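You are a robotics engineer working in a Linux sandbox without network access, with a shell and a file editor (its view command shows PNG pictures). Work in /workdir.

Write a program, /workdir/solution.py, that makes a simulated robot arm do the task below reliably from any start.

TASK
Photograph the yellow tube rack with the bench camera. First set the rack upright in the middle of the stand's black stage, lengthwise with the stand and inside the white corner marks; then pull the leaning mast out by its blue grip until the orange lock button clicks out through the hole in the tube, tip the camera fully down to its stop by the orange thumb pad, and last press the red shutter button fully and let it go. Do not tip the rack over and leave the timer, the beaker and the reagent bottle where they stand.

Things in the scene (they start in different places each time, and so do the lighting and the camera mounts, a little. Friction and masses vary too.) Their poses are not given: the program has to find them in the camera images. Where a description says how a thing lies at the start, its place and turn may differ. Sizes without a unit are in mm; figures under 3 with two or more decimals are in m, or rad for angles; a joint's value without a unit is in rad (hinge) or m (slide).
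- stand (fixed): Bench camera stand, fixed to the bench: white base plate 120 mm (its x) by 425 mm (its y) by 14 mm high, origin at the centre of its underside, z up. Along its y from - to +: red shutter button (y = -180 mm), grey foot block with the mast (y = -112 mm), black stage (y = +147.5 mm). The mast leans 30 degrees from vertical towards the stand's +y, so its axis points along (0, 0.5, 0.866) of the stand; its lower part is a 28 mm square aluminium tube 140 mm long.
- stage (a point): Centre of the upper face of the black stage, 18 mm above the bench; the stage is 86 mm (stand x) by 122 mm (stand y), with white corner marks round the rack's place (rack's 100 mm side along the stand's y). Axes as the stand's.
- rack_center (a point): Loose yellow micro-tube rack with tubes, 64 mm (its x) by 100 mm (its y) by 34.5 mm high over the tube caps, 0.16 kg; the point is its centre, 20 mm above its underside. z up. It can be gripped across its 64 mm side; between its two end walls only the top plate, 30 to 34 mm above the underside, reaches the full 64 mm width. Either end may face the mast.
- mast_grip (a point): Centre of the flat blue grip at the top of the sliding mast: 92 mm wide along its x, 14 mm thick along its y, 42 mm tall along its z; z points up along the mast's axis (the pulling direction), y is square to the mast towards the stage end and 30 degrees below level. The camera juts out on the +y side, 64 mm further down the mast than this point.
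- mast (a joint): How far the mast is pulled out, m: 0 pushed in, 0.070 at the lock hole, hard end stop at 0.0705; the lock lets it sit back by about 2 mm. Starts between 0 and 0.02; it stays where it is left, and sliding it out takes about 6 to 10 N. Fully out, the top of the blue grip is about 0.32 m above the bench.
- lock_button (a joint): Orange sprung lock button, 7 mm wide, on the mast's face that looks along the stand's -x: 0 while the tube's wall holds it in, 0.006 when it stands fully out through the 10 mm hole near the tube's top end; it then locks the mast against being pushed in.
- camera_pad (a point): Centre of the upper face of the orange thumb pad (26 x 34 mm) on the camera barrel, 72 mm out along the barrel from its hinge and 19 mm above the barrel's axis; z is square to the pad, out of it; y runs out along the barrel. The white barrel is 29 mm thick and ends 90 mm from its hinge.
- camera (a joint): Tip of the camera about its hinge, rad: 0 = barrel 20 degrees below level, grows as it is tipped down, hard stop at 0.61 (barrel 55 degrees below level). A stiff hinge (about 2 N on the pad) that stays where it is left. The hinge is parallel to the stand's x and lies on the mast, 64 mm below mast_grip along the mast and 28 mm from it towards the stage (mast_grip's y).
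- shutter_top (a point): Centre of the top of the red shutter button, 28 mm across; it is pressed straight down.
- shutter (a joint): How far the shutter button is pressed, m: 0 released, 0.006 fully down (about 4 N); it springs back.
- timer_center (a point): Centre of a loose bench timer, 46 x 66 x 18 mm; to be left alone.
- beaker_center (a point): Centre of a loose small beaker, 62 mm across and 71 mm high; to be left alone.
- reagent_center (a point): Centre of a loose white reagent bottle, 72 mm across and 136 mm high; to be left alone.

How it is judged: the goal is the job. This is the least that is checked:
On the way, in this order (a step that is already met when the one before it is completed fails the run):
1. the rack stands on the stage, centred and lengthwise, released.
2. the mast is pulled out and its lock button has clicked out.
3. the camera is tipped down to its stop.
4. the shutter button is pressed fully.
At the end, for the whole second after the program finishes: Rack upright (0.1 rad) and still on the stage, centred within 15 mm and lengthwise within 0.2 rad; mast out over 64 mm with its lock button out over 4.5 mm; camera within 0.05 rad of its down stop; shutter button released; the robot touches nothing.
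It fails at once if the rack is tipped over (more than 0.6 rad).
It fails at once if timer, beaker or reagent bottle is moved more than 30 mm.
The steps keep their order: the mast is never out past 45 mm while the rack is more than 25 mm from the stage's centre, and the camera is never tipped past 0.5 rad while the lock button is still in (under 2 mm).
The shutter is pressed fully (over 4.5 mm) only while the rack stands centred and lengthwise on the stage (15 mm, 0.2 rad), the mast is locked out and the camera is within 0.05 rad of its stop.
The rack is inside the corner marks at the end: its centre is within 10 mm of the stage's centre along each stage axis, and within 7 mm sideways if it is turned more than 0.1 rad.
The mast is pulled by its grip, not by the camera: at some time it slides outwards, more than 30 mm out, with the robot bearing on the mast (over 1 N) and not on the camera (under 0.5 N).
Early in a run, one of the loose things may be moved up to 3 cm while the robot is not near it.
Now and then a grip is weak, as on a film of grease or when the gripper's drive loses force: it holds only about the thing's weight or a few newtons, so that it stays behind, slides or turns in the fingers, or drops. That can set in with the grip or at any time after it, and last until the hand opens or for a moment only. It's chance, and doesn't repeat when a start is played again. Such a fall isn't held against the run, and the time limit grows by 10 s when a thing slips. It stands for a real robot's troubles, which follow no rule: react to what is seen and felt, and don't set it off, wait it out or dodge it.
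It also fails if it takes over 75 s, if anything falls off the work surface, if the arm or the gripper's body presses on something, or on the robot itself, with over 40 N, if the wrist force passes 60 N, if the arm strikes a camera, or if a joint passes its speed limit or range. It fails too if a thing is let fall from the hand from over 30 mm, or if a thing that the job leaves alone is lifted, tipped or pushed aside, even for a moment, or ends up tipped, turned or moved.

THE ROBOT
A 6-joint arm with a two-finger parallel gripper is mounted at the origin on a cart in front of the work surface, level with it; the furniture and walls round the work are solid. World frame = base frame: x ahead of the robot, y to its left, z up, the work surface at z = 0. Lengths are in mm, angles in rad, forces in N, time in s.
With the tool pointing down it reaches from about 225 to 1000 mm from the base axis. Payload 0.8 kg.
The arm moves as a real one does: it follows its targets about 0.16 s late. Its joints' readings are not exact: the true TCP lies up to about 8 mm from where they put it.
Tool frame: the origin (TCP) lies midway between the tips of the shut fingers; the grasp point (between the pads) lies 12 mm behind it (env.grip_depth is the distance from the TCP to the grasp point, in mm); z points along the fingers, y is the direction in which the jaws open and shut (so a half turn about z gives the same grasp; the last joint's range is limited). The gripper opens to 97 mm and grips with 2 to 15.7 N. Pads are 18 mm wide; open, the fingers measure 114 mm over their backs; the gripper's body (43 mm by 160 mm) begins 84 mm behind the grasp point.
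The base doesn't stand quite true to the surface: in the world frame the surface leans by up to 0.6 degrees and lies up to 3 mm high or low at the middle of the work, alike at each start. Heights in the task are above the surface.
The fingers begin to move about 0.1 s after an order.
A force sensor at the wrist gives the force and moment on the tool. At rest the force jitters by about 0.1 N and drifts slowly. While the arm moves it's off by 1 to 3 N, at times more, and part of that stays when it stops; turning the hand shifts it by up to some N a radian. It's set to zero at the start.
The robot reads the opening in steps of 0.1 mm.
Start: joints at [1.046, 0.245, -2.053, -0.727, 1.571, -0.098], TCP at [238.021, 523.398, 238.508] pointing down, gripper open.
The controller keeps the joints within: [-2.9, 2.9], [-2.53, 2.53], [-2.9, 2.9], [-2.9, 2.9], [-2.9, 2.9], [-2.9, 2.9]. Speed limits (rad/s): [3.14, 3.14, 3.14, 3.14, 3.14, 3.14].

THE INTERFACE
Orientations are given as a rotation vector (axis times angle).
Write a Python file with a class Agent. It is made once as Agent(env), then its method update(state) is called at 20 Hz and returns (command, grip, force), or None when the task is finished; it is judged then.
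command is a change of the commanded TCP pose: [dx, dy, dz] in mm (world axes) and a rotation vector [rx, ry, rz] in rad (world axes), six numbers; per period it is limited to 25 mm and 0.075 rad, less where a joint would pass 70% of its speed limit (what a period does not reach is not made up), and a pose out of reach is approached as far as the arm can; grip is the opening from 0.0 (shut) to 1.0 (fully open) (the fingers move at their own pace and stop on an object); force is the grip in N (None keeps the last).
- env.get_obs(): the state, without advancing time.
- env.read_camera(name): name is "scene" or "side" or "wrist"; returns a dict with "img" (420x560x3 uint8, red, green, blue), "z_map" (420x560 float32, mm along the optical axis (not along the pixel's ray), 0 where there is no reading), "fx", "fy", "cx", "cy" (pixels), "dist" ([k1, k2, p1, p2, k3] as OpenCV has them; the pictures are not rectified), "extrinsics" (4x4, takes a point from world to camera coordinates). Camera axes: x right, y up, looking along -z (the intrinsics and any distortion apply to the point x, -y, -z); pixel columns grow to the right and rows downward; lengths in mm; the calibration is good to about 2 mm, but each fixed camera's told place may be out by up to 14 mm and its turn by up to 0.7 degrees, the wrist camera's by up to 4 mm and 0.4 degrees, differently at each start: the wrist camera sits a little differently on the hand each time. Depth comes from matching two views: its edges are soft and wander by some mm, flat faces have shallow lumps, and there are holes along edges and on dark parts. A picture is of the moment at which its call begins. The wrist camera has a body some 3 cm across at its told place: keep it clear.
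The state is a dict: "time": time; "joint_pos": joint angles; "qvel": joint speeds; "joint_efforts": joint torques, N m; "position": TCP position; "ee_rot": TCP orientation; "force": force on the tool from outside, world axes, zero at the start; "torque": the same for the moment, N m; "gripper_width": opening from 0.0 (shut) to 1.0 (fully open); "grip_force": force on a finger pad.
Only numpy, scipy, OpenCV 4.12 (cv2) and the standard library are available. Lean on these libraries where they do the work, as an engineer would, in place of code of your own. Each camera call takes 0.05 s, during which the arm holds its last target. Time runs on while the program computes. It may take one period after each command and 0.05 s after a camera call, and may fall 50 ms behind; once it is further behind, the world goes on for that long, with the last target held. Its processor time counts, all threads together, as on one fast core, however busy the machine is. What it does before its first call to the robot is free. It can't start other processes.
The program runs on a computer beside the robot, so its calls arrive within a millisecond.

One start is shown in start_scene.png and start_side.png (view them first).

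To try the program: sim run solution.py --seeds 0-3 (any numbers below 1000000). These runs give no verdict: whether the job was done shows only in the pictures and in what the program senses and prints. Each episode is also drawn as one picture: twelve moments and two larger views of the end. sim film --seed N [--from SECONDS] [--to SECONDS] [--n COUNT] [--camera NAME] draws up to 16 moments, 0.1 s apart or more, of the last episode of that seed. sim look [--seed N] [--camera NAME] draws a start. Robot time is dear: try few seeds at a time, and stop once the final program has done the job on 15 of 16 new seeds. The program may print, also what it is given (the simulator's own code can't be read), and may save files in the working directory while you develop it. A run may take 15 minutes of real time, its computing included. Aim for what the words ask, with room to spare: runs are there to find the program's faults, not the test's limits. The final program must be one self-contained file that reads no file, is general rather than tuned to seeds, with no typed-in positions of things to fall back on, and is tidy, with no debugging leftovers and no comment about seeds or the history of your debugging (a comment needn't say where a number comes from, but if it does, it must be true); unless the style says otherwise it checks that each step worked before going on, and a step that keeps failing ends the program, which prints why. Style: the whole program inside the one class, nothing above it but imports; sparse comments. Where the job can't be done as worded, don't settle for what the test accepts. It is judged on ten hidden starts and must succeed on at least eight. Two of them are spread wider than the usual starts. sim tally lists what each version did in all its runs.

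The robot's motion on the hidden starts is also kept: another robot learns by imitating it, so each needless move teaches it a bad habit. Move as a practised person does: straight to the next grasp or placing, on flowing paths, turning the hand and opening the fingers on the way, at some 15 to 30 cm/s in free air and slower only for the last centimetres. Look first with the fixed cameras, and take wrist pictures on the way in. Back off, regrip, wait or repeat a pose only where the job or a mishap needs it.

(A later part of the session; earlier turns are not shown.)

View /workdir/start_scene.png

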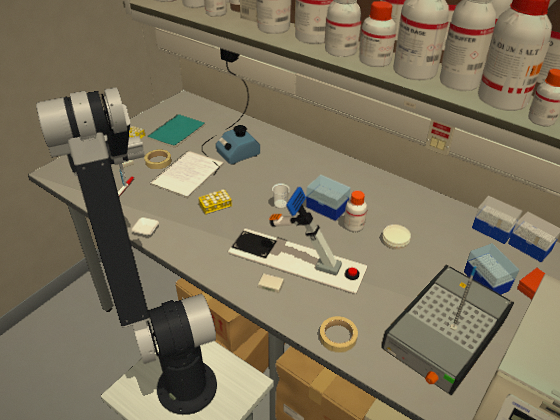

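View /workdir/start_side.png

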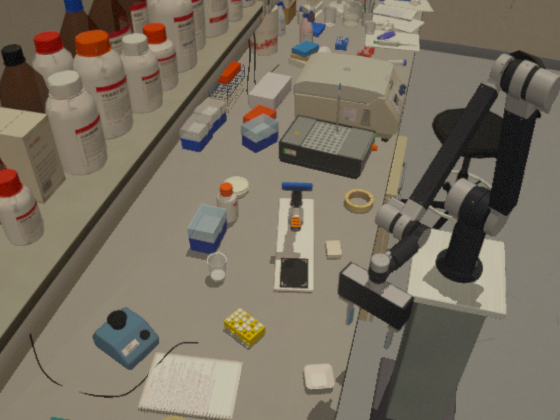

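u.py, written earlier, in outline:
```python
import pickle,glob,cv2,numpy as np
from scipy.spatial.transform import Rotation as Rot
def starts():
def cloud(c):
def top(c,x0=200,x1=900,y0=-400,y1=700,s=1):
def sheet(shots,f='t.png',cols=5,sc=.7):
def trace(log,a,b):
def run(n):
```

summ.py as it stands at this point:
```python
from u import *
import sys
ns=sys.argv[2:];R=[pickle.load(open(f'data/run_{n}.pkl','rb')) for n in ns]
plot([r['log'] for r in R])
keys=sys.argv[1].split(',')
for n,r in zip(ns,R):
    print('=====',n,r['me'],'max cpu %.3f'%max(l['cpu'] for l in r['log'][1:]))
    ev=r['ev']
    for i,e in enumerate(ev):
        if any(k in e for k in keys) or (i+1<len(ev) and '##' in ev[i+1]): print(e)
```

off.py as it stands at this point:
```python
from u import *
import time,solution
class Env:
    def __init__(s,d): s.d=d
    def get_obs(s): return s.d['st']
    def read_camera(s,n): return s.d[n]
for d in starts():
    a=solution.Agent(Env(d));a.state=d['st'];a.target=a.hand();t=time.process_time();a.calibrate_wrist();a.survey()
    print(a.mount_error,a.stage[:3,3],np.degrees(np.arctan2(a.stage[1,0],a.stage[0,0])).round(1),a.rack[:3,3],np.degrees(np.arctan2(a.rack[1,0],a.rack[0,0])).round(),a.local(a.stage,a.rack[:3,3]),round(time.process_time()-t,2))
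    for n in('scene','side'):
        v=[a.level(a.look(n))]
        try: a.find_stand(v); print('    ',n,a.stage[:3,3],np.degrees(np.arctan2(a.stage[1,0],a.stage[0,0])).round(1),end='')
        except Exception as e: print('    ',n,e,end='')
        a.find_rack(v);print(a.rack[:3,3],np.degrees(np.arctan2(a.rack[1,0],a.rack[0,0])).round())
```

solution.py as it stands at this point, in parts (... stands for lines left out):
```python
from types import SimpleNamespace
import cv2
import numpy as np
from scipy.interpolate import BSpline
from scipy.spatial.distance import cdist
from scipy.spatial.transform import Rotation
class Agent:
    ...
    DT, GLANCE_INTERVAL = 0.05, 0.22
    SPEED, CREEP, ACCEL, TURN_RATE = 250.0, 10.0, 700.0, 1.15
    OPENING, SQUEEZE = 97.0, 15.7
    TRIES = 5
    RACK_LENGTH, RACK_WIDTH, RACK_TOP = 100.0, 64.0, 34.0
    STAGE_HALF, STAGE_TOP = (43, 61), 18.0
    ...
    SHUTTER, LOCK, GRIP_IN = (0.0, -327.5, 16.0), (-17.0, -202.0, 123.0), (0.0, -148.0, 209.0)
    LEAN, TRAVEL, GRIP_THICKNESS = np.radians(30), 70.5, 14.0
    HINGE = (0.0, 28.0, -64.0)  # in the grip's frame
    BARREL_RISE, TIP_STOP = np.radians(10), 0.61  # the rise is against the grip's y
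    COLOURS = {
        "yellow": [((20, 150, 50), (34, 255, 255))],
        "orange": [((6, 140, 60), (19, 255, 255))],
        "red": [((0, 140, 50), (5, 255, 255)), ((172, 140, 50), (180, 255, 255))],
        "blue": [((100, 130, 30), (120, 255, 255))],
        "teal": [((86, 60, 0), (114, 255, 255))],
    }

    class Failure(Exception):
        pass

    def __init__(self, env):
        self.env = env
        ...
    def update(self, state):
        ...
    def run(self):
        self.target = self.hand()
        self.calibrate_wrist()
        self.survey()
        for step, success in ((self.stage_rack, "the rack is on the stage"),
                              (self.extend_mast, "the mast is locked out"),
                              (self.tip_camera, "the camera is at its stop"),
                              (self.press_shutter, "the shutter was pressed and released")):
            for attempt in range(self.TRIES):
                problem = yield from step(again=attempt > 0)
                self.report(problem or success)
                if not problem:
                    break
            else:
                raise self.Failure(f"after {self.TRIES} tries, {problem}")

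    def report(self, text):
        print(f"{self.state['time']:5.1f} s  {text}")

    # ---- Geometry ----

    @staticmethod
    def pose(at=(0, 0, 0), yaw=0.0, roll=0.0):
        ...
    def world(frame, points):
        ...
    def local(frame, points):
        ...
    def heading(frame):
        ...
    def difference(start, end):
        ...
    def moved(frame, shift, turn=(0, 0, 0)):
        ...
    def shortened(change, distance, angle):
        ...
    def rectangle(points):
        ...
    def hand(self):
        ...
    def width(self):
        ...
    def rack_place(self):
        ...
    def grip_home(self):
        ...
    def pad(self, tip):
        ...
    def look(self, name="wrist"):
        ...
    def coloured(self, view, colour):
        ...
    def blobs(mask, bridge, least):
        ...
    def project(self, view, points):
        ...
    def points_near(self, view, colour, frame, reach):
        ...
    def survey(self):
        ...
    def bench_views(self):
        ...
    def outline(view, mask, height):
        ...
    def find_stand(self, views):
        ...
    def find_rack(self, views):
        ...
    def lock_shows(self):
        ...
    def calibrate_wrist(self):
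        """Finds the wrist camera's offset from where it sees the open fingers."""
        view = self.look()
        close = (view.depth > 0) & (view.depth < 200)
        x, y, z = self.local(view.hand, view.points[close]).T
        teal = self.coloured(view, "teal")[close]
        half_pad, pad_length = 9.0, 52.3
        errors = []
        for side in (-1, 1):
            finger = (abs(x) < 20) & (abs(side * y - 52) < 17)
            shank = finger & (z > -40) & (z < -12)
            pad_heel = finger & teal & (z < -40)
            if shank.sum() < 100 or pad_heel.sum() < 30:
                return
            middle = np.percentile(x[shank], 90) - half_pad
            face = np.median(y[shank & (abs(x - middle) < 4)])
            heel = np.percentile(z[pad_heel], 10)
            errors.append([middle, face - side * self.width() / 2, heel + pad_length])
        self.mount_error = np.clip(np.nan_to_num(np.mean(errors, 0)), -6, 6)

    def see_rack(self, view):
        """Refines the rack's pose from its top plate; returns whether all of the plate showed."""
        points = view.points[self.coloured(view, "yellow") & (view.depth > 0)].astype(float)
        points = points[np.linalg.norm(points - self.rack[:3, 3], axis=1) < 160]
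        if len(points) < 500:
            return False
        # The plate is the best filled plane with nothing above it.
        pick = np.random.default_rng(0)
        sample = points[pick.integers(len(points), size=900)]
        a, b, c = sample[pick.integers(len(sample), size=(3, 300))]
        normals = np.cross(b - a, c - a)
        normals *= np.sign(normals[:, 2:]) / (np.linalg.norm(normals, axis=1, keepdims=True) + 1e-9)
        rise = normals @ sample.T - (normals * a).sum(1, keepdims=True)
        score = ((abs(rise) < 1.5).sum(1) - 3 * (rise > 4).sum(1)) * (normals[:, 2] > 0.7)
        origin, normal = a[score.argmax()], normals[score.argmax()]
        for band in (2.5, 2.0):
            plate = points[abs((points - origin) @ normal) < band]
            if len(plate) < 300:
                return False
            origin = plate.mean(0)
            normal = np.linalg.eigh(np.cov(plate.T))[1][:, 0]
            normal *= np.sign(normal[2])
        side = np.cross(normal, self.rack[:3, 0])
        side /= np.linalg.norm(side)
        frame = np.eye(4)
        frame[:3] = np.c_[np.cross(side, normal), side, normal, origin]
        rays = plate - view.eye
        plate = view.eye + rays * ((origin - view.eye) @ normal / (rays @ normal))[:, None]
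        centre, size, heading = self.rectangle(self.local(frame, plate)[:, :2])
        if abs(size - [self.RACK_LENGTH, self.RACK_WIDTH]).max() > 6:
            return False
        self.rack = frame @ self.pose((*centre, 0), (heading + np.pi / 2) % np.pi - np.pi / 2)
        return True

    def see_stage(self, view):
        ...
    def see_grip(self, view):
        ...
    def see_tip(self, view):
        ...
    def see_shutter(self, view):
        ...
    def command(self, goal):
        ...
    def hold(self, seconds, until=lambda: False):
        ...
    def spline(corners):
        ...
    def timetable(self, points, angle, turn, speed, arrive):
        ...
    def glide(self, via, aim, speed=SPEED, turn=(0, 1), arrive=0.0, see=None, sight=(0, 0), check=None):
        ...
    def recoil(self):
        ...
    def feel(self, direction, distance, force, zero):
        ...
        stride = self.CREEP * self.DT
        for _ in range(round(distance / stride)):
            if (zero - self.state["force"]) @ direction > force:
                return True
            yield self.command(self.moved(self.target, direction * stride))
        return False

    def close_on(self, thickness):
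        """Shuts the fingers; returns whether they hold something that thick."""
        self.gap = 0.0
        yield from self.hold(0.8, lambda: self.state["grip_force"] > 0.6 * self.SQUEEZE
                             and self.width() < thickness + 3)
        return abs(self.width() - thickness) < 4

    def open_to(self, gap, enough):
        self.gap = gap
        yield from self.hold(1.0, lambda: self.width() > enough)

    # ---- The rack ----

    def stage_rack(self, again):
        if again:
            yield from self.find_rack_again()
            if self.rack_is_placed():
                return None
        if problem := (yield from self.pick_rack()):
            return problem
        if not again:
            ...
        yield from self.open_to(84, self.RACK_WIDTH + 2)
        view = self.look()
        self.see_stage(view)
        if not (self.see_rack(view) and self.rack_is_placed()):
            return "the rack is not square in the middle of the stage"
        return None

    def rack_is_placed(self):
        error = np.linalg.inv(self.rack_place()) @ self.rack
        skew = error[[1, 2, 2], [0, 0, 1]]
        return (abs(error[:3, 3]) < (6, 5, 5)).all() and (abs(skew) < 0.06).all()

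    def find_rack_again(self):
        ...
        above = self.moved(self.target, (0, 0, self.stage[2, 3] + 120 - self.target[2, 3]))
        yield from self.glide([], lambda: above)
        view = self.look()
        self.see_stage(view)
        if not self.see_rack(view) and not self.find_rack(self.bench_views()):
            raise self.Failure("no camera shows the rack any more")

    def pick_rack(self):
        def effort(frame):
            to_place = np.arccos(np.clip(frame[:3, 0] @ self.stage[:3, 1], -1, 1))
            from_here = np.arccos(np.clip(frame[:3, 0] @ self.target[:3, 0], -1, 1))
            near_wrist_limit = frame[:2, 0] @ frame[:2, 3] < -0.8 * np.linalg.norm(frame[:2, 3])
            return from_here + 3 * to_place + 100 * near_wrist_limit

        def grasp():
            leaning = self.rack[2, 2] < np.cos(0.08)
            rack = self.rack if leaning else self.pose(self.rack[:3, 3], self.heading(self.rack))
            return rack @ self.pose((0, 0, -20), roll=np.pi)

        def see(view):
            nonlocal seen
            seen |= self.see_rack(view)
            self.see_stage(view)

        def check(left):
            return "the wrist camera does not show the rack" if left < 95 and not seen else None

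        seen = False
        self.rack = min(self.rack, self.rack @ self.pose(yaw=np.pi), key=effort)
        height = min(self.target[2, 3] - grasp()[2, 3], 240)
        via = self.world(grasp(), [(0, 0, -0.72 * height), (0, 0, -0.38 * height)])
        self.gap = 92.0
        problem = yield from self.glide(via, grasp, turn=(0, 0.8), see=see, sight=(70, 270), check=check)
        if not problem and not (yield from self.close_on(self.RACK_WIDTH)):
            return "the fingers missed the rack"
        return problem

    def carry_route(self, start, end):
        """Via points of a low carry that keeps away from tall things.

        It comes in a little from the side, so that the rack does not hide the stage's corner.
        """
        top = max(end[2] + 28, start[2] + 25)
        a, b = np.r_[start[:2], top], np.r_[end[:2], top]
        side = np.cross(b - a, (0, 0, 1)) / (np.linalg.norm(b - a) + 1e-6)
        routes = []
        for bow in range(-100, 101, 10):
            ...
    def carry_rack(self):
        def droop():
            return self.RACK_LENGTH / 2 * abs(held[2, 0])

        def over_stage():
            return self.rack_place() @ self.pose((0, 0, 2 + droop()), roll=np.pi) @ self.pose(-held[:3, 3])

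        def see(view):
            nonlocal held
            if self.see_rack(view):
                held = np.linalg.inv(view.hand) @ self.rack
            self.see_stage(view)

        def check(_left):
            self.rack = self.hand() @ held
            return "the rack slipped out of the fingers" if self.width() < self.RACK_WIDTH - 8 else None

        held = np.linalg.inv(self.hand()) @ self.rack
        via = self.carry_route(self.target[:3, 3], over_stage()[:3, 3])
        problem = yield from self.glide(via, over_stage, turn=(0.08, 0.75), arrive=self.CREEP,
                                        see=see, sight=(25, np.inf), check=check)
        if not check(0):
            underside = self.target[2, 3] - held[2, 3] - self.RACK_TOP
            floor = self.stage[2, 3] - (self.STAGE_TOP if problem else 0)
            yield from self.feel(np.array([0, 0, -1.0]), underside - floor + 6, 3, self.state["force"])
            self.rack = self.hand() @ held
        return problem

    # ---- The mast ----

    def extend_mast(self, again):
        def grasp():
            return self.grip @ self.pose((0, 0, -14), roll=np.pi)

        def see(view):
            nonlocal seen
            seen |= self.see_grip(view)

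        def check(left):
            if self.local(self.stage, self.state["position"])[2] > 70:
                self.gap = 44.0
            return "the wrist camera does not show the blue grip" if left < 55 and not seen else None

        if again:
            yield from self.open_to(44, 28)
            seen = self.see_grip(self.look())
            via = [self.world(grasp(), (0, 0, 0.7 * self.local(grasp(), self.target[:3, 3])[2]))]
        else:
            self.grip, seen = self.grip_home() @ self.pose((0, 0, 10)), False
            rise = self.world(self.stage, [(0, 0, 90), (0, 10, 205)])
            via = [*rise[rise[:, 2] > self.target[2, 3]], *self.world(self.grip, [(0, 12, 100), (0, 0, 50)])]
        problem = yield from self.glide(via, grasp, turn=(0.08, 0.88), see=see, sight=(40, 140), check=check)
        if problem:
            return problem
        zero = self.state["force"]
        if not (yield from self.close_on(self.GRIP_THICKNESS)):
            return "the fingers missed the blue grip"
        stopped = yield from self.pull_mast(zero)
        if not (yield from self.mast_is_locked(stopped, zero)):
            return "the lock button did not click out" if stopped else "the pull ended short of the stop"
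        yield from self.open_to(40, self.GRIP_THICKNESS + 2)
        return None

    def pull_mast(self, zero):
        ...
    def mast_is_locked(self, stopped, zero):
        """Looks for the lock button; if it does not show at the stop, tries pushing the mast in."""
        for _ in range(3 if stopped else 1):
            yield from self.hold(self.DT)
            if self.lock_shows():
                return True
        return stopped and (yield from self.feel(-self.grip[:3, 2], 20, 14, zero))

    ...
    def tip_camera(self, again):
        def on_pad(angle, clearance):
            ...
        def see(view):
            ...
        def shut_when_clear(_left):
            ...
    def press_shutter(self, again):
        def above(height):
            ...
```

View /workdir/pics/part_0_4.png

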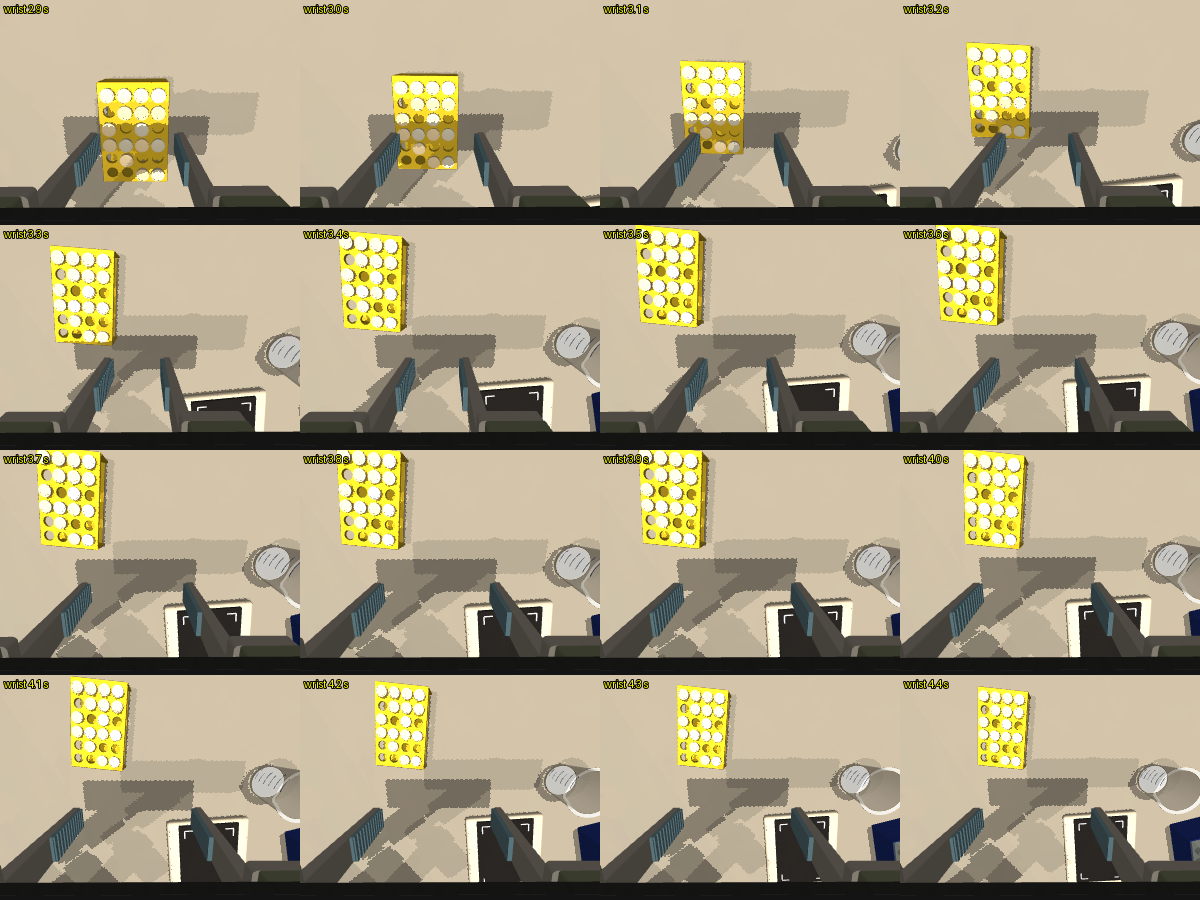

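```bash
cd /workdir; rm data/run_*; python3 mkdev.py; sim run dev.py --seeds 4 | tee out.txt; cat > after.py <<'E'
from u import *
import solution,sys
for n in sys.argv[1:]:
    r=run(n)
    class Env:
        def get_obs(s): return s.st
        def read_camera(s,n): return s.c
    e=Env();a=solution.Agent(e);a.state=r['shots'][0][1];a.mount_error=r['me'];a.stage=r['log'][-1]['stage']
    t0=[float(x.split()[0]) for x in r['ev'] if 'on the stage' in x][0]
    for k,(name,e.st,e.c) in enumerate(r['shots']):
        if name!='wrist' or (k and e.st['time']<t0-.1): continue
        v=a.look()
        if k==0: continue
        a.stage=r['log'][-1]['stage'];a.rack=a.rack_place();ok=a.see_rack(v);s=a.see_stage(v);E=np.linalg.inv(a.rack_place())@a.rack
        print('%.2f'%e.st['time'],ok,s,E[:3,3] if ok else '',E[[1,2,2],[0,0,1]] if ok else '',a.local(r['log'][-1]['stage'],a.stage[:3,3]) if s else '')
E
N=$(grep -o 'run_[0-9]*' out.txt | cut -c5-); python3 after.py $N; python3 summ.py rack $N
```

```text
seed 4: ran (17.35 s, 0.05 s of it while the program computed)
  peaks (forces smoothed over 0.04 s; joint_speed as a share of its limit): {'wrist_N': 24.21, 'joint_speed': 0.4}
  printed:
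      5.0 s  the rack is on the stage
      9.7 s  the mast is locked out
     12.1 s  the camera is at its stop
     16.1 s  the shutter was pressed and released
    /workdir/data/run_1739
seed 4 drawn, picture: /workdir/pics/film_23_4.png
1 run
4.95 True True [ 1.88 -0.53 -0.28] [ 0.    0.01 -0.01] [0. 0. 0.]
6.20 True True [ 2.44 -0.57 -0.17] [-0.01  0.01 -0.01] [-1.    0.    0.08]
6.45 True True [ 1.58 -1.36 -0.01] [ 0.01  0.02 -0.01] [-1.    1.   -0.05]
6.70 True True [ 2.26 -2.24 -0.43] [ 0.    0.02 -0.01] [-2.    1.    0.49]
6.95 False True   [-1.    2.   -0.05]
7.85 False True   [-1.    1.   -0.41]
8.10 False True   [-1.    1.   -0.37]
8.35 False True   [-1.    1.   -0.07]
8.60 False True   [-1.    1.   -0.28]
8.85 False True   [-1.    2.   -0.36]
9.10 False True   [-2.    2.   -0.27]
9.35 False True   [-2.    2.   -0.43]
9.65 False True   [-1.    2.   -0.18]
9.75 False True   [-2.   2.  -0.2]
10.00 False True   [-2.    2.    0.05]
10.25 True True [ 0.66 -1.73  0.04] [ 0.01  0.01 -0.01] [-2.    2.    0.23]
10.50 True True [ 1.53 -1.05  0.09] [ 0.    0.01 -0.01] [-1.    2.   -0.07]
12.00 False False   
13.90 False True   [-2.   -2.   -0.39]
14.15 False False   
14.40 False False   
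16.00 False False   
===== 1739 [ 0.94 -0.41  3.4 ] max cpu 0.021
1.05 rack True [214.32 142.45 -10.59] yaw -0.189 [-0.01 -0.01  1.  ] hand [  4.35 185.77 161.86]
1.30 rack True [213.45 142.15 -10.39] yaw -0.186 [-0.01 -0.02  1.  ] hand [  2.12 125.01 142.72]
1.55 rack True [212.59 155.98 -16.63] yaw -0.190 [-0.01 -0.01  1.  ] hand [ -1.08  65.08 117.41]
1.80 rack True [208.16 152.42 -16.97] yaw -0.189 [-0.01 -0.01  1.  ] hand [-0.36 21.65 74.17]
2.60 rack True [208.6  152.44 -18.16] yaw -0.185 [-0.01 -0.01  1.  ] hand [ -0.16  -0.1  -18.04]
2.85 rack True [206.79 153.   -11.78] yaw -0.183 [-0.   -0.01  1.  ] hand [ -0.08  -0.16 -18.02]
3.10 rack True [193.44 136.15  26.3 ] yaw -0.167 [-0.02 -0.02  1.  ] hand [ -0.19  -0.07 -18.06]
3.35 rack True [147.68 102.95  33.09] yaw -0.100 [-0.01 -0.01  1.  ] hand [ -0.02  -0.1  -18.04]
3.60 rack True [96.62 66.2  33.52] yaw -0.038 [-0.01 -0.01  1.  ] hand [ -0.18  -0.07 -18.04]
3.85 rack True [46.59 32.05 34.05] yaw 0.005 [-0.01 -0.01  1.  ] hand [ -0.15  -0.06 -18.04]
4.10 rack True [ 8.13  5.28 28.4 ] yaw 0.003 [-0.01 -0.01  1.  ] hand [ -0.17  -0.06 -18.03]
5.00 rack True [ 1.88 -0.53 -0.28] yaw 0.001 [-0.01 -0.01  1.  ] hand [ -0.26  -0.22 -18.61]
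5.00 ## the rack is on the stage
9.50 lock True
12.05 tip 0.621
16.05 shutter True [  -1.86 -328.91   15.4 ]
```

```bash
cd /workdir; python3 - <<'E'
s=open('solution.py').read()
def rep(a,b):
    global s
    assert s.count(a)==1,(s.count(a),a); s=s.replace(a,b)
def between(a,b,new):
    global s
    i=s.index(a); j=s.index(b,i) if b else len(s); s=s[:i]+new+s[j:]
between("        for step, success in (","    def report(",'''        steps = [(self.stage_rack, "the rack is on the stage"),
                 (self.extend_mast, "the mast is locked out"),
                 (self.tip_camera, "the camera is at its stop"),
                 (self.press_shutter, "the shutter was pressed and released")]
        index, tries = 0, [0] * len(steps)
        while index < len(steps):
            step, success = steps[index]
            problem = yield from step(again=tries[index] > 0)
            tries[index] += 1
            self.report(problem or success)
            if not problem:
                index += 1
            elif tries[index] >= self.TRIES:
                raise self.Failure(f"after {tries[index]} tries, {problem}")
            elif problem == self.RACK_MOVED:
                index = 0

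''')
rep("    TRIES = 5\n",'    TRIES = 5\n    RACK_MOVED = "the rack has been moved from its place"\n')
between("    def close_on(","    def open_to(",'''    def close_on(self, thickness):
        """Shuts the fingers, afresh if the grip feels weak; returns whether they hold that thickness."""
        def firm():
            return self.state["grip_force"] > self.SQUEEZE / 2

        for last_try in (False, True):
            self.gap = 0.0
            yield from self.hold(0.6, lambda: self.width() < thickness + 1)
            yield from self.hold(0.1, firm)
            if abs(self.width() - thickness) > 4:
                return False
            if firm() or last_try:
                return True
            yield from self.open_to(thickness + 10, thickness + 3)

''')
between("    def rack_is_placed(","    def pick_rack(",'''    def rack_is_placed(self, tolerance=5.0):
        error = np.linalg.inv(self.rack_place()) @ self.rack
        skew = error[[1, 2, 2], [0, 0, 1]]
        return abs(error[:3, 3]).max() < tolerance and abs(skew).max() < 0.012 * tolerance

    def find_rack_again(self):
        yield from self.open_to(self.OPENING, 75)
        height = self.local(self.stage, self.target[:3, 3])[2]
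        via, above = [], self.moved(self.target, (0, 0, 120 - height))
        if height > 150:  # on the way back from the mast
            via, above = [self.world(self.stage, (0, 15, 240))], self.stage @ self.pose((0, 0, 120), np.pi / 2, np.pi)
        yield from self.glide(via, lambda: above)
        view = self.look()
        self.see_stage(view)
        if not self.see_rack(view) and not self.find_rack(self.bench_views()):
            raise self.Failure("no camera shows the rack any more")

''')
rep('''            via, above = [self.world(self.stage, (0, 15, 240))], self.stage @ self.pose((0, 0, 120), np.pi / 2, np.pi)
''','''            via = [self.world(self.stage, (0, 15, 240))]
            above = self.stage @ self.pose((0, 0, 120), np.pi / 2, np.pi)
''')
between("        def see(view):\n            nonlocal seen\n            seen |= self.see_grip","        problem = yield from self.glide(via, grasp, turn=(0.08, 0.88)",'''        def see(view):
            nonlocal seen, rack_moved
            seen |= self.see_grip(view)
            rack_moved |= self.see_rack(view) and not self.rack_is_placed(9)

        def check(left):
            if self.local(self.stage, self.state["position"])[2] > 70:
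                self.gap = 44.0
            if rack_moved:
                return self.RACK_MOVED
            return "the wrist camera does not show the blue grip" if left < 55 and not seen else None

        seen = rack_moved = False
        if again and self.local(self.stage, self.target[:3, 3])[2] > 150:
            yield from self.open_to(44, 28)
            see(self.look())
            via = [self.world(grasp(), (0, 0, 0.7 * self.local(grasp(), self.target[:3, 3])[2]))]
        else:
            self.grip = self.grip_home() @ self.pose((0, 0, 10))
            rise = self.world(self.stage, [(0, 0, 90), (0, 10, 205)])
            onto_axis = self.world(self.grip, [(0, 12, 100), (0, 0, 50)])
            via = [*rise[rise[:, 2] > self.target[2, 3]], *onto_axis]
''')
rep('''        return stopped and (yield from self.feel(-self.grip[:3, 2], 20, 14, zero))
''','''        if not stopped:
            return False
        axis, start = self.grip[:3, 2], self.state["position"]
        yield from self.feel(-axis, 24, 12, zero)
        yield from self.hold(0.15)
        return (start - self.state["position"]) @ axis < 4.5 and (self.state["force"] - zero) @ axis > 9
''')
open('solution.py','w').write(s)
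E
cat > stress.py <<'E'
from u import *
import solution,sys
A=solution.Agent
def relight(c,g,tint):
    c=dict(c);c['img']=np.clip(c['img']*g*np.array(tint),0,255).astype(np.uint8);return c
L=[(1,(1,1,1)),(.55,(1,1,1)),(1.35,(1,1,1)),(1,(1.1,1,.82)),(.9,(.88,1,1.15)),(1.25,(1.08,1,.88)),(.65,(.9,1,1.1))]
for i,d in enumerate(starts()):
    res=[]
    for g,t in L:
        class E:
            def get_obs(s): return d['st']
            def read_camera(s,n): return relight(d[n],g,t)
        a=A(E());a.state=d['st'];a.target=a.hand()
        try: a.calibrate_wrist();a.survey();res.append(np.r_[a.stage[:2,3],np.degrees(a.heading(a.stage)),a.rack[:2,3],np.degrees(a.heading(a.rack)),a.mount_error])
        except Exception as e: print(i,g,t,e)
    res=np.array(res);print(i,abs(res-res[0]).max(0),abs(res-res[0])[:,6:].max(1).argmax())
r=run(sys.argv[1])
for g,t in L:
    class Env:
        def get_obs(s): return s.st
        def read_camera(s,n): return relight(s.c,g,t)
    e=Env();a=A(e);a.state=r['shots'][0][1];a.mount_error=r['me'];o={k:'' for k in('rack','stage','grip','tip','shutter','lock')}
    for name,e.st,e.c in r['shots']:
        l=min(r['log'],key=lambda l:abs(l['st']['time']-e.st['time']));a.stage=r['log'][-1]['stage'];a.grip=l['grip'];T=e.st['time']
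        if name=='scene':
            if T<1: a.first_scene=a.look('scene')
            o['lock']+='.X'[int(a.lock_shows())]
        if name!='wrist': continue
        v=a.look()
        if .5<T<5.2:
            a.rack=v.hand@a.pose((0,0,60),roll=np.pi);o['rack']+='.X'[a.see_rack(v)];o['stage']+='.X'[a.see_stage(v)]
        elif 6<T<12.5: o['grip']+='.X'[a.see_grip(v)];o['tip']+='.X'[a.see_tip(v) is not None]
        elif T>13: a.shutter=a.stage@a.pose(a.SHUTTER);o['shutter']+='.X'[a.see_shutter(v)]
    print(g,t,o)
E
python3 stress.py 1739
```

```text
0 [0.12 0.12 0.16 5.25 5.3  3.   1.73 0.8  4.95] 4
1 [0.1  0.13 0.25 0.75 2.35 3.   0.61 0.34 1.49] 3
2 [0.   0.   0.32 0.83 1.66 6.   1.32 3.16 0.43] 3
3 [0.01 0.08 0.23 0.43 0.3  6.   2.37 0.06 0.63] 3
4 [0.05 0.12 0.08 1.19 0.86 9.   0.89 0.43 3.44] 3
5 [0.15 0.22 0.25 0.59 0.37 6.   3.27 0.51 1.78] 3
6 [0.13 0.24 0.05 1.19 0.34 3.   0.08 0.74 3.61] 4
7 [0.18 0.02 0.16 0.37 1.46 6.   0.22 1.58 0.82] 3
8 [0.14 0.07 0.18 1.61 0.91 6.   0.5  1.91 0.77] 3
9 [0.35 0.04 0.09 5.06 9.2  6.   1.78 2.91 7.95] 4
10 [ 6.58  1.8   0.16 18.65  6.43  6.    2.64  0.48  1.5 ] 3
11 [0.2  0.02 0.38 0.77 0.57 6.   0.44 1.25 1.  ] 3
1 (1, 1, 1) {'rack': '..XXXXXXXXXX', 'stage': '.XX.....XX.X', 'grip': '.XXXXXXXXXXXXXXX.', 'tip': 'XXXXXXXXXXXXXXXXX', 'shutter': 'XXXX', 'lock': '.X'}
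0.55 (1, 1, 1) {'rack': '..XXXXXXXXXX', 'stage': '.XX.....XX.X', 'grip': '.XXXXXXXXXXXXXXX.', 'tip': 'XXXXXXXXXXXXXXXXX', 'shutter': 'XXXX', 'lock': '.X'}
1.35 (1, 1, 1) {'rack': '..XXXXXXXXXX', 'stage': '.XX.....XX.X', 'grip': '.XXXXXXXXXXXXXXX.', 'tip': 'XXXXXXXXXXXXXXXXX', 'shutter': 'XXXX', 'lock': '.X'}
1 (1.1, 1, 0.82) {'rack': '..XXXXXXXXXX', 'stage': '.XX.....XX.X', 'grip': '.XXXXXXXXXXXXXXX.', 'tip': 'XXXXXXXXXXXXXXXXX', 'shutter': 'XXXX', 'lock': '.X'}
0.9 (0.88, 1, 1.15) {'rack': '..XXXXXXXXXX', 'stage': '.XX.....XX.X', 'grip': '.XXXXXXXXXXXXXXX.', 'tip': 'XXXXXXXXXXXXXXXXX', 'shutter': 'XXXX', 'lock': '.X'}
1.25 (1.08, 1, 0.88) {'rack': '..XXXXXXXXXX', 'stage': '.XX.....XX.X', 'grip': '.XXXXXXXXXXXXXXX.', 'tip': 'XXXXXXXXXXXXXXXXX', 'shutter': 'XXXX', 'lock': '.X'}
0.65 (0.9, 1, 1.1) {'rack': '..XXXXXXXXXX', 'stage': '.XX.....XX.X', 'grip': '.XXXXXXXXXXXXXXX.', 'tip': 'XXXXXXXXXXXXXXXXX', 'shutter': 'XXXX', 'lock': '.X'}
```

```bash
cd /workdir; python3 - <<'E'
from u import *
import solution
A=solution.Agent;o=[]
for d in starts():
    class E:
        def get_obs(s): return d['st']
        def read_camera(s,n): return d[n]
    a=A(E());a.state=d['st'];v=a.look();a.calibrate_wrist()
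    close=(v.depth>0)&(v.depth<200);x,y,z=a.local(v.hand,v.points[close]).T;r=[]
    for side in(-1,1):
        f=(abs(x)<20)&(abs(side*y-52)<17);sh=f&(z>-40)&(z<-12);m=np.percentile(x[sh],90)-9;face=np.median(y[sh&(abs(x-m)<4)])
        k=f&(abs(x-m)<6)&(abs(y-face)<1.5)&(z<-40);r+=[np.percentile(z[k],10),k.sum()]
    o.append((r[0]+r[2])/2-a.mount_error[2]);print(np.array(r),a.mount_error[2].round(2),o[-1].round(2))
print(np.mean(o),np.std(o))
E
```

```text
[-53.38 844.   -52.96 601.  ] -1.05 -52.12
[-53.58 923.   -53.6  602.  ] -1.49 -52.1
[-52.62 869.   -52.67 525.  ] -0.43 -52.22
[-51.4  752.   -51.84 525.  ] 0.57 -52.18
[-48.83 585.   -48.72 412.  ] 3.44 -52.22
[-50.59 712.   -50.82 504.  ] 1.78 -52.48
[-54.5  977.   -54.35 629.  ] -2.39 -52.03
[-52.5  841.   -53.24 556.  ] -0.82 -52.05
[-52.59 857.   -53.27 583.  ] -0.77 -52.16
[-50.3  671.   -50.27 437.  ] 1.95 -52.24
[-50.1  689.   -51.05 467.  ] 1.5 -52.08
[-52.88 815.   -53.33 650.  ] -1.0 -52.1
-52.16523414480772 0.1157972776518521
```

```bash
cd /workdir; rm data/run_*; python3 - <<'E'
s=open('solution.py').read()
a=s.index('        teal = self.coloured');b=s.index('    def see_rack')
s=s[:a]+'''        half_pad, pad_length = 9.0, 52.2
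        errors = []
        for side in (-1, 1):
            shank = (abs(x) < 20) & (abs(side * y - 52) < 17) & (z > -40) & (z < -12)
            if shank.sum() < 100:
                return
            middle = np.percentile(x[shank], 90) - half_pad
            central = abs(x - middle) < 5
            face = np.median(y[shank & central])
            heel = z[central & (abs(y - face) < 1.5) & (z < -40)]
            if len(heel) < 30:
                return
            errors.append([middle, face - side * self.width() / 2, np.percentile(heel, 10) + pad_length])
        self.mount_error = np.clip(np.mean(errors, 0), -6, 6)

'''+s[b:]
s=s.replace('        "teal": [((86, 60, 0), (114, 255, 255))],\n','')
open('solution.py','w').write(s)
E
python3 off.py 2>&1 | head -2
cat > mD.py <<'E'
M={}
_sr=Base.see_rack
def fake(s,v):
    r=_sr(s,v)
    if r and s.state['position'][2]>240 and hasattr(s,'grip') and 'moved' not in M:
        M['moved']=1; s.rack=s.rack@s.pose((0,15,0))
    return r
Base.see_rack=fake
Base.lock_shows=lambda s:s.look('scene') and False
def meddle(s,st,out):
    c,g,f=out
    if g==0 and 'weak' not in M: M['weak']=1
    if M.get('weak')==1:
        if g>0: M['weak']=2
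        else: f=2.0
    return c,g,f
E
cat > mE.py <<'E'
M={}
# off-centre grasp with the drive going weak in the carry, so that the rack turns in the fingers
_sr=Base.see_rack
def fake(s,v):
    r=_sr(s,v)
    if r and s.gap>80 and 'weak' not in M: s.rack=s.rack@s.pose((16,0,0))
    return r
Base.see_rack=fake
def meddle(s,st,out):
    c,g,f=out
    if g==0 and st['grip_force']>10 and st['position'][2]>45 and 'weak' not in M: M['weak']=1
    if M.get('weak')==1:
        if g>0: M['weak']=2
        else: f=2.0
    return c,g,f
E
for p in "mD 9" "mE 10"; do set -- $p; python3 mkdev.py $1.py; sim run dev.py --seeds $2; done | tee out.txt; N=$(grep -o 'run_[0-9]*' out.txt | cut -c5-); python3 summ.py 'rack,feel,lock,##' $N; python3 clear.py $N
```

View /workdir/t.png

```text
[-1.73  0.81 -0.95] [582.86 229.86  18.  ] -13.9 [463.62 482.88  34.  ] 123.0 [-176.56  216.95   16.  ] 0.09
Traceback (most recent call last):
seed 9: ran (24.25 s, 0.05 s of it while the program computed)
  peaks (forces smoothed over 0.04 s; joint_speed as a share of its limit): {'wrist_N': 33.92, 'joint_speed': 0.52}
  printed:
      5.9 s  the rack is on the stage
      7.4 s  the rack has been moved from its place
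      9.3 s  the rack is on the stage
     16.4 s  the mast is locked out
     18.9 s  the camera is at its stop
     22.9 s  the shutter was pressed and released
    /workdir/data/run_1862
seed 9 drawn, picture: /workdir/pics/film_24_9.png
1 run
seed 10: ran (23.42 s, 0.12 s of it while the program computed)
  peaks (forces smoothed over 0.04 s; joint_speed as a share of its limit): {'wrist_N': 33.13, 'joint_speed': 0.39}
  printed:
      7.2 s  the rack is not square in the middle of the stage
     10.8 s  the rack is on the stage
     15.4 s  the mast is locked out
     18.0 s  the camera is at its stop
     22.0 s  the shutter was pressed and released
    /workdir/data/run_1882
seed 10 drawn, picture: /workdir/pics/film_25_10.png
1 run
===== 1862 [ 0.45  1.07 -0.85] max cpu 0.019
0.90 rack True [202.38  88.89  -9.7 ] yaw 1.071 [-0.   -0.02  1.  ] hand [-81.04 143.21 175.7 ]
1.15 rack True [203.22  88.79  -9.68] yaw 1.085 [-0.01 -0.02  1.  ] hand [-88.05  87.26 163.38]
1.40 rack True [205.93  69.29  -9.53] yaw 1.086 [-0.   -0.02  1.  ] hand [-80.15  57.56 149.41]
1.65 rack True [205.15  69.14  -9.63] yaw 1.095 [-0.   -0.02  1.  ] hand [-59.03  24.51 123.03]
1.90 rack True [204.49  68.97  -9.77] yaw 1.094 [-0.   -0.02  1.  ] hand [-26.66   0.45  89.9 ]
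3.30 rack True [212.77  85.48 -18.7 ] yaw 1.092 [-0.01 -0.02  1.  ] hand [ -0.55   0.07 -18.77]
3.55 rack True [210.75  86.47 -11.16] yaw 1.094 [ 0.   -0.01  1.  ] hand [ -0.62   0.12 -18.76]
3.80 rack True [194.71  76.51  24.51] yaw 0.997 [-0.01 -0.02  1.  ] hand [ -0.48   0.08 -18.78]
4.05 rack True [156.78  67.45  29.95] yaw 0.743 [-0.01 -0.01  1.  ] hand [ -0.45   0.13 -18.76]
4.30 rack True [118.01  57.23  30.7 ] yaw 0.458 [-0.01 -0.01  1.  ] hand [ -0.46   0.13 -18.78]
4.55 rack True [79.67 44.53 30.84] yaw 0.173 [-0.01 -0.    1.  ] hand [ -0.46   0.13 -18.78]
4.80 rack True [31.86 23.11 32.84] yaw 0.012 [-0.02 -0.    1.  ] hand [ -0.49   0.11 -18.78]
5.70 feel True went 15.6
5.90 rack True [ 0.73 -2.16 -0.73] yaw 0.002 [-0.01 -0.01  1.  ] hand [ -0.3   -0.7  -18.94]
5.90 ## the rack is on the stage
7.15 rack True [ 1.2  -2.88  0.52] yaw -0.001 [-0.02 -0.02  1.  ] hand [ 30.23 -47.62 151.1 ]
7.40 rack True [ 0.94 12.    0.38] yaw -0.003 [-0.02 -0.02  1.  ] hand [ 26.66 -99.89 174.77]
7.40 ## the rack has been moved from its place
9.30 rack True [ 0.74 -2.23 -0.4 ] yaw 0.002 [-0.02 -0.02  1.  ] hand [ -1.67  -5.67 106.99]
9.30 ## the rack is on the stage
10.10 rack True [ 0.59 -2.58  0.05] yaw -0.003 [-0.01 -0.02  1.  ] hand [ 27.59 -15.66 161.74]
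10.35 rack True [ 0.77 -2.78  0.32] yaw 0.003 [-0.02 -0.02  1.  ] hand [ 48.38 -47.8  181.41]
10.60 rack True [ 0.29 -3.23  0.35] yaw -0.012 [-0.02 -0.02  1.  ] hand [ 59.94 -93.04 187.56]
10.85 rack True [ 0.36 -3.26  0.45] yaw 0.001 [-0.02 -0.02  1.  ] hand [  56.33 -143.89  177.94]
11.10 rack False [ 0.36 -3.26  0.45] yaw 0.001 [-0.02 -0.02  1.  ] hand [  29.46 -195.77  149.87]
13.65 lock False
13.75 lock False
13.85 lock False
16.10 feel True went 2.6
16.40 ## the mast is locked out
18.85 feel True went 9.2
18.90 tip 0.608
18.90 ## the camera is at its stop
22.25 feel True went 5.9
22.90 shutter True [  -0.71 -329.97   15.74]
22.90 ## the shutter was pressed and released
===== 1882 [-1.88 -3.    1.81] max cpu 0.020
0.90 rack True [352.96 139.89  -9.84] yaw -0.370 [-0.01 -0.01  1.  ] hand [ 11.56 159.09 169.42]
1.15 rack True [351.69 139.34  -9.77] yaw -0.369 [-0.01 -0.02  1.  ] hand [ 14.12 102.87 143.05]
1.40 rack True [351.55 138.44  -9.78] yaw -0.369 [-0.01 -0.01  1.  ] hand [  6.96  49.31 113.03]
1.65 rack True [351.32 137.68 -10.03] yaw -0.373 [-0.01 -0.01  1.  ] hand [ 3.67 13.94 63.92]
2.40 rack True [337.83 142.79 -18.76] yaw -0.372 [-0.01 -0.01  1.  ] hand [-14.57   0.09 -17.71]
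2.65 rack True [336.7  143.79 -12.32] yaw -0.371 [-0.   -0.01  1.  ] hand [-14.72   0.08 -17.61]
2.90 rack True [325.91 130.82  19.92] yaw -0.355 [-0.18 -0.3   0.94] hand [-15.28   0.06 -11.57]
3.15 rack False [283.36 118.45  28.42] yaw -0.300 [-0.16 -0.31  0.94] hand [-4.85 -6.66 -7.79]
3.40 rack False [224.31 100.13  45.66] yaw -0.201 [-0.13 -0.32  0.94] hand [ -3.91  -5.82 -10.03]
3.65 rack False [164.06  80.76  49.8 ] yaw -0.100 [-0.1  -0.33  0.94] hand [ -3.61  -5.32 -11.36]
3.90 rack False [109.58  59.18  52.43] yaw -0.016 [-0.07 -0.34  0.94] hand [ -2.94  -6.19 -11.82]
4.15 rack False [54.13 30.32 52.31] yaw 0.003 [-0.07 -0.34  0.94] hand [ -3.54  -5.77 -12.07]
4.40 rack False [ 9.57  4.34 44.64] yaw 0.002 [-0.07 -0.34  0.94] hand [-11.48  -2.32 -16.48]
6.95 feel False went 32.4
7.15 rack True [23.13  0.15 -2.16] yaw -0.000 [-0.    0.04  1.  ] hand [  6.93   0.07 -13.89]
7.15 ## the rack is not square in the middle of the stage
8.00 rack True [23.03  0.41 -1.89] yaw -0.006 [-0.    0.04  1.  ] hand [ 7.53  5.12 72.16]
8.10 rack True [23.14  0.6  -1.82] yaw 0.005 [-0.    0.04  1.  ] hand [ 7.47  4.08 80.63]
8.35 rack True [23.23  0.53 -1.95] yaw 0.003 [-0.    0.04  1.  ] hand [ 5.76 -2.08 80.92]
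9.65 rack True [23.1   0.81 22.62] yaw 0.005 [0.   0.04 1.  ] hand [  0.15   0.05 -16.87]
9.90 rack True [ 6.05 -1.09 30.19] yaw 0.005 [-0.    0.04  1.  ] hand [  0.2    0.09 -16.87]
10.60 feel True went 16.3
10.80 rack True [-0.06 -1.2  -0.37] yaw -0.007 [-0.01 -0.01  1.  ] hand [ -0.31   0.13 -16.8 ]
10.80 ## the rack is on the stage
12.05 rack True [ 0.92 -0.73  0.87] yaw 0.003 [-0.01 -0.02  1.  ] hand [ 32.38 -44.72 149.51]
12.30 rack True [ 0.01 -1.2   1.14] yaw -0.005 [-0.01 -0.02  1.  ] hand [ 42.15 -88.68 173.6 ]
12.55 rack True [ 0.69 -0.7   1.37] yaw 0.008 [-0.02 -0.01  1.  ] hand [  36.55 -148.77  175.46]
12.80 rack False [ 0.69 -0.7   1.37] yaw 0.008 [-0.02 -0.01  1.  ] hand [   7.06 -201.19  147.26]
15.30 lock True
15.45 ## the mast is locked out
17.95 feel True went 10.4
18.00 tip 0.631
18.00 ## the camera is at its stop
21.30 feel True went 5.2
22.00 shutter True [   1.04 -329.53   16.38]
22.00 ## the shutter was pressed and released
1862 2 fing-barrel 0@11.3; 2 fing-grip 0@10.8; 2 fing-mast 0@11.6; 2 body-grip 0@11.5; 3 fing-grip 6@16.5; 3 fing-mast 9@16.6; 3 fing-barrel 0@18.7; 3 body-grip 34@18.9; 4 body-grip 32@20.4; 4 fing-barrel 0@18.9; 4 body-mast 15@22.4
1882 1 fing-grip 3@13.3; 1 fing-mast 14@13.3; 1 fing-barrel 33@13.3; 2 fing-grip 8@15.6; 2 fing-mast 23@15.6; 2 fing-barrel 0@16.9; 2 body-grip 34@17.9; 3 body-grip 32@19.5; 3 fing-barrel 0@18.1; 3 body-mast 15@21.4
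```

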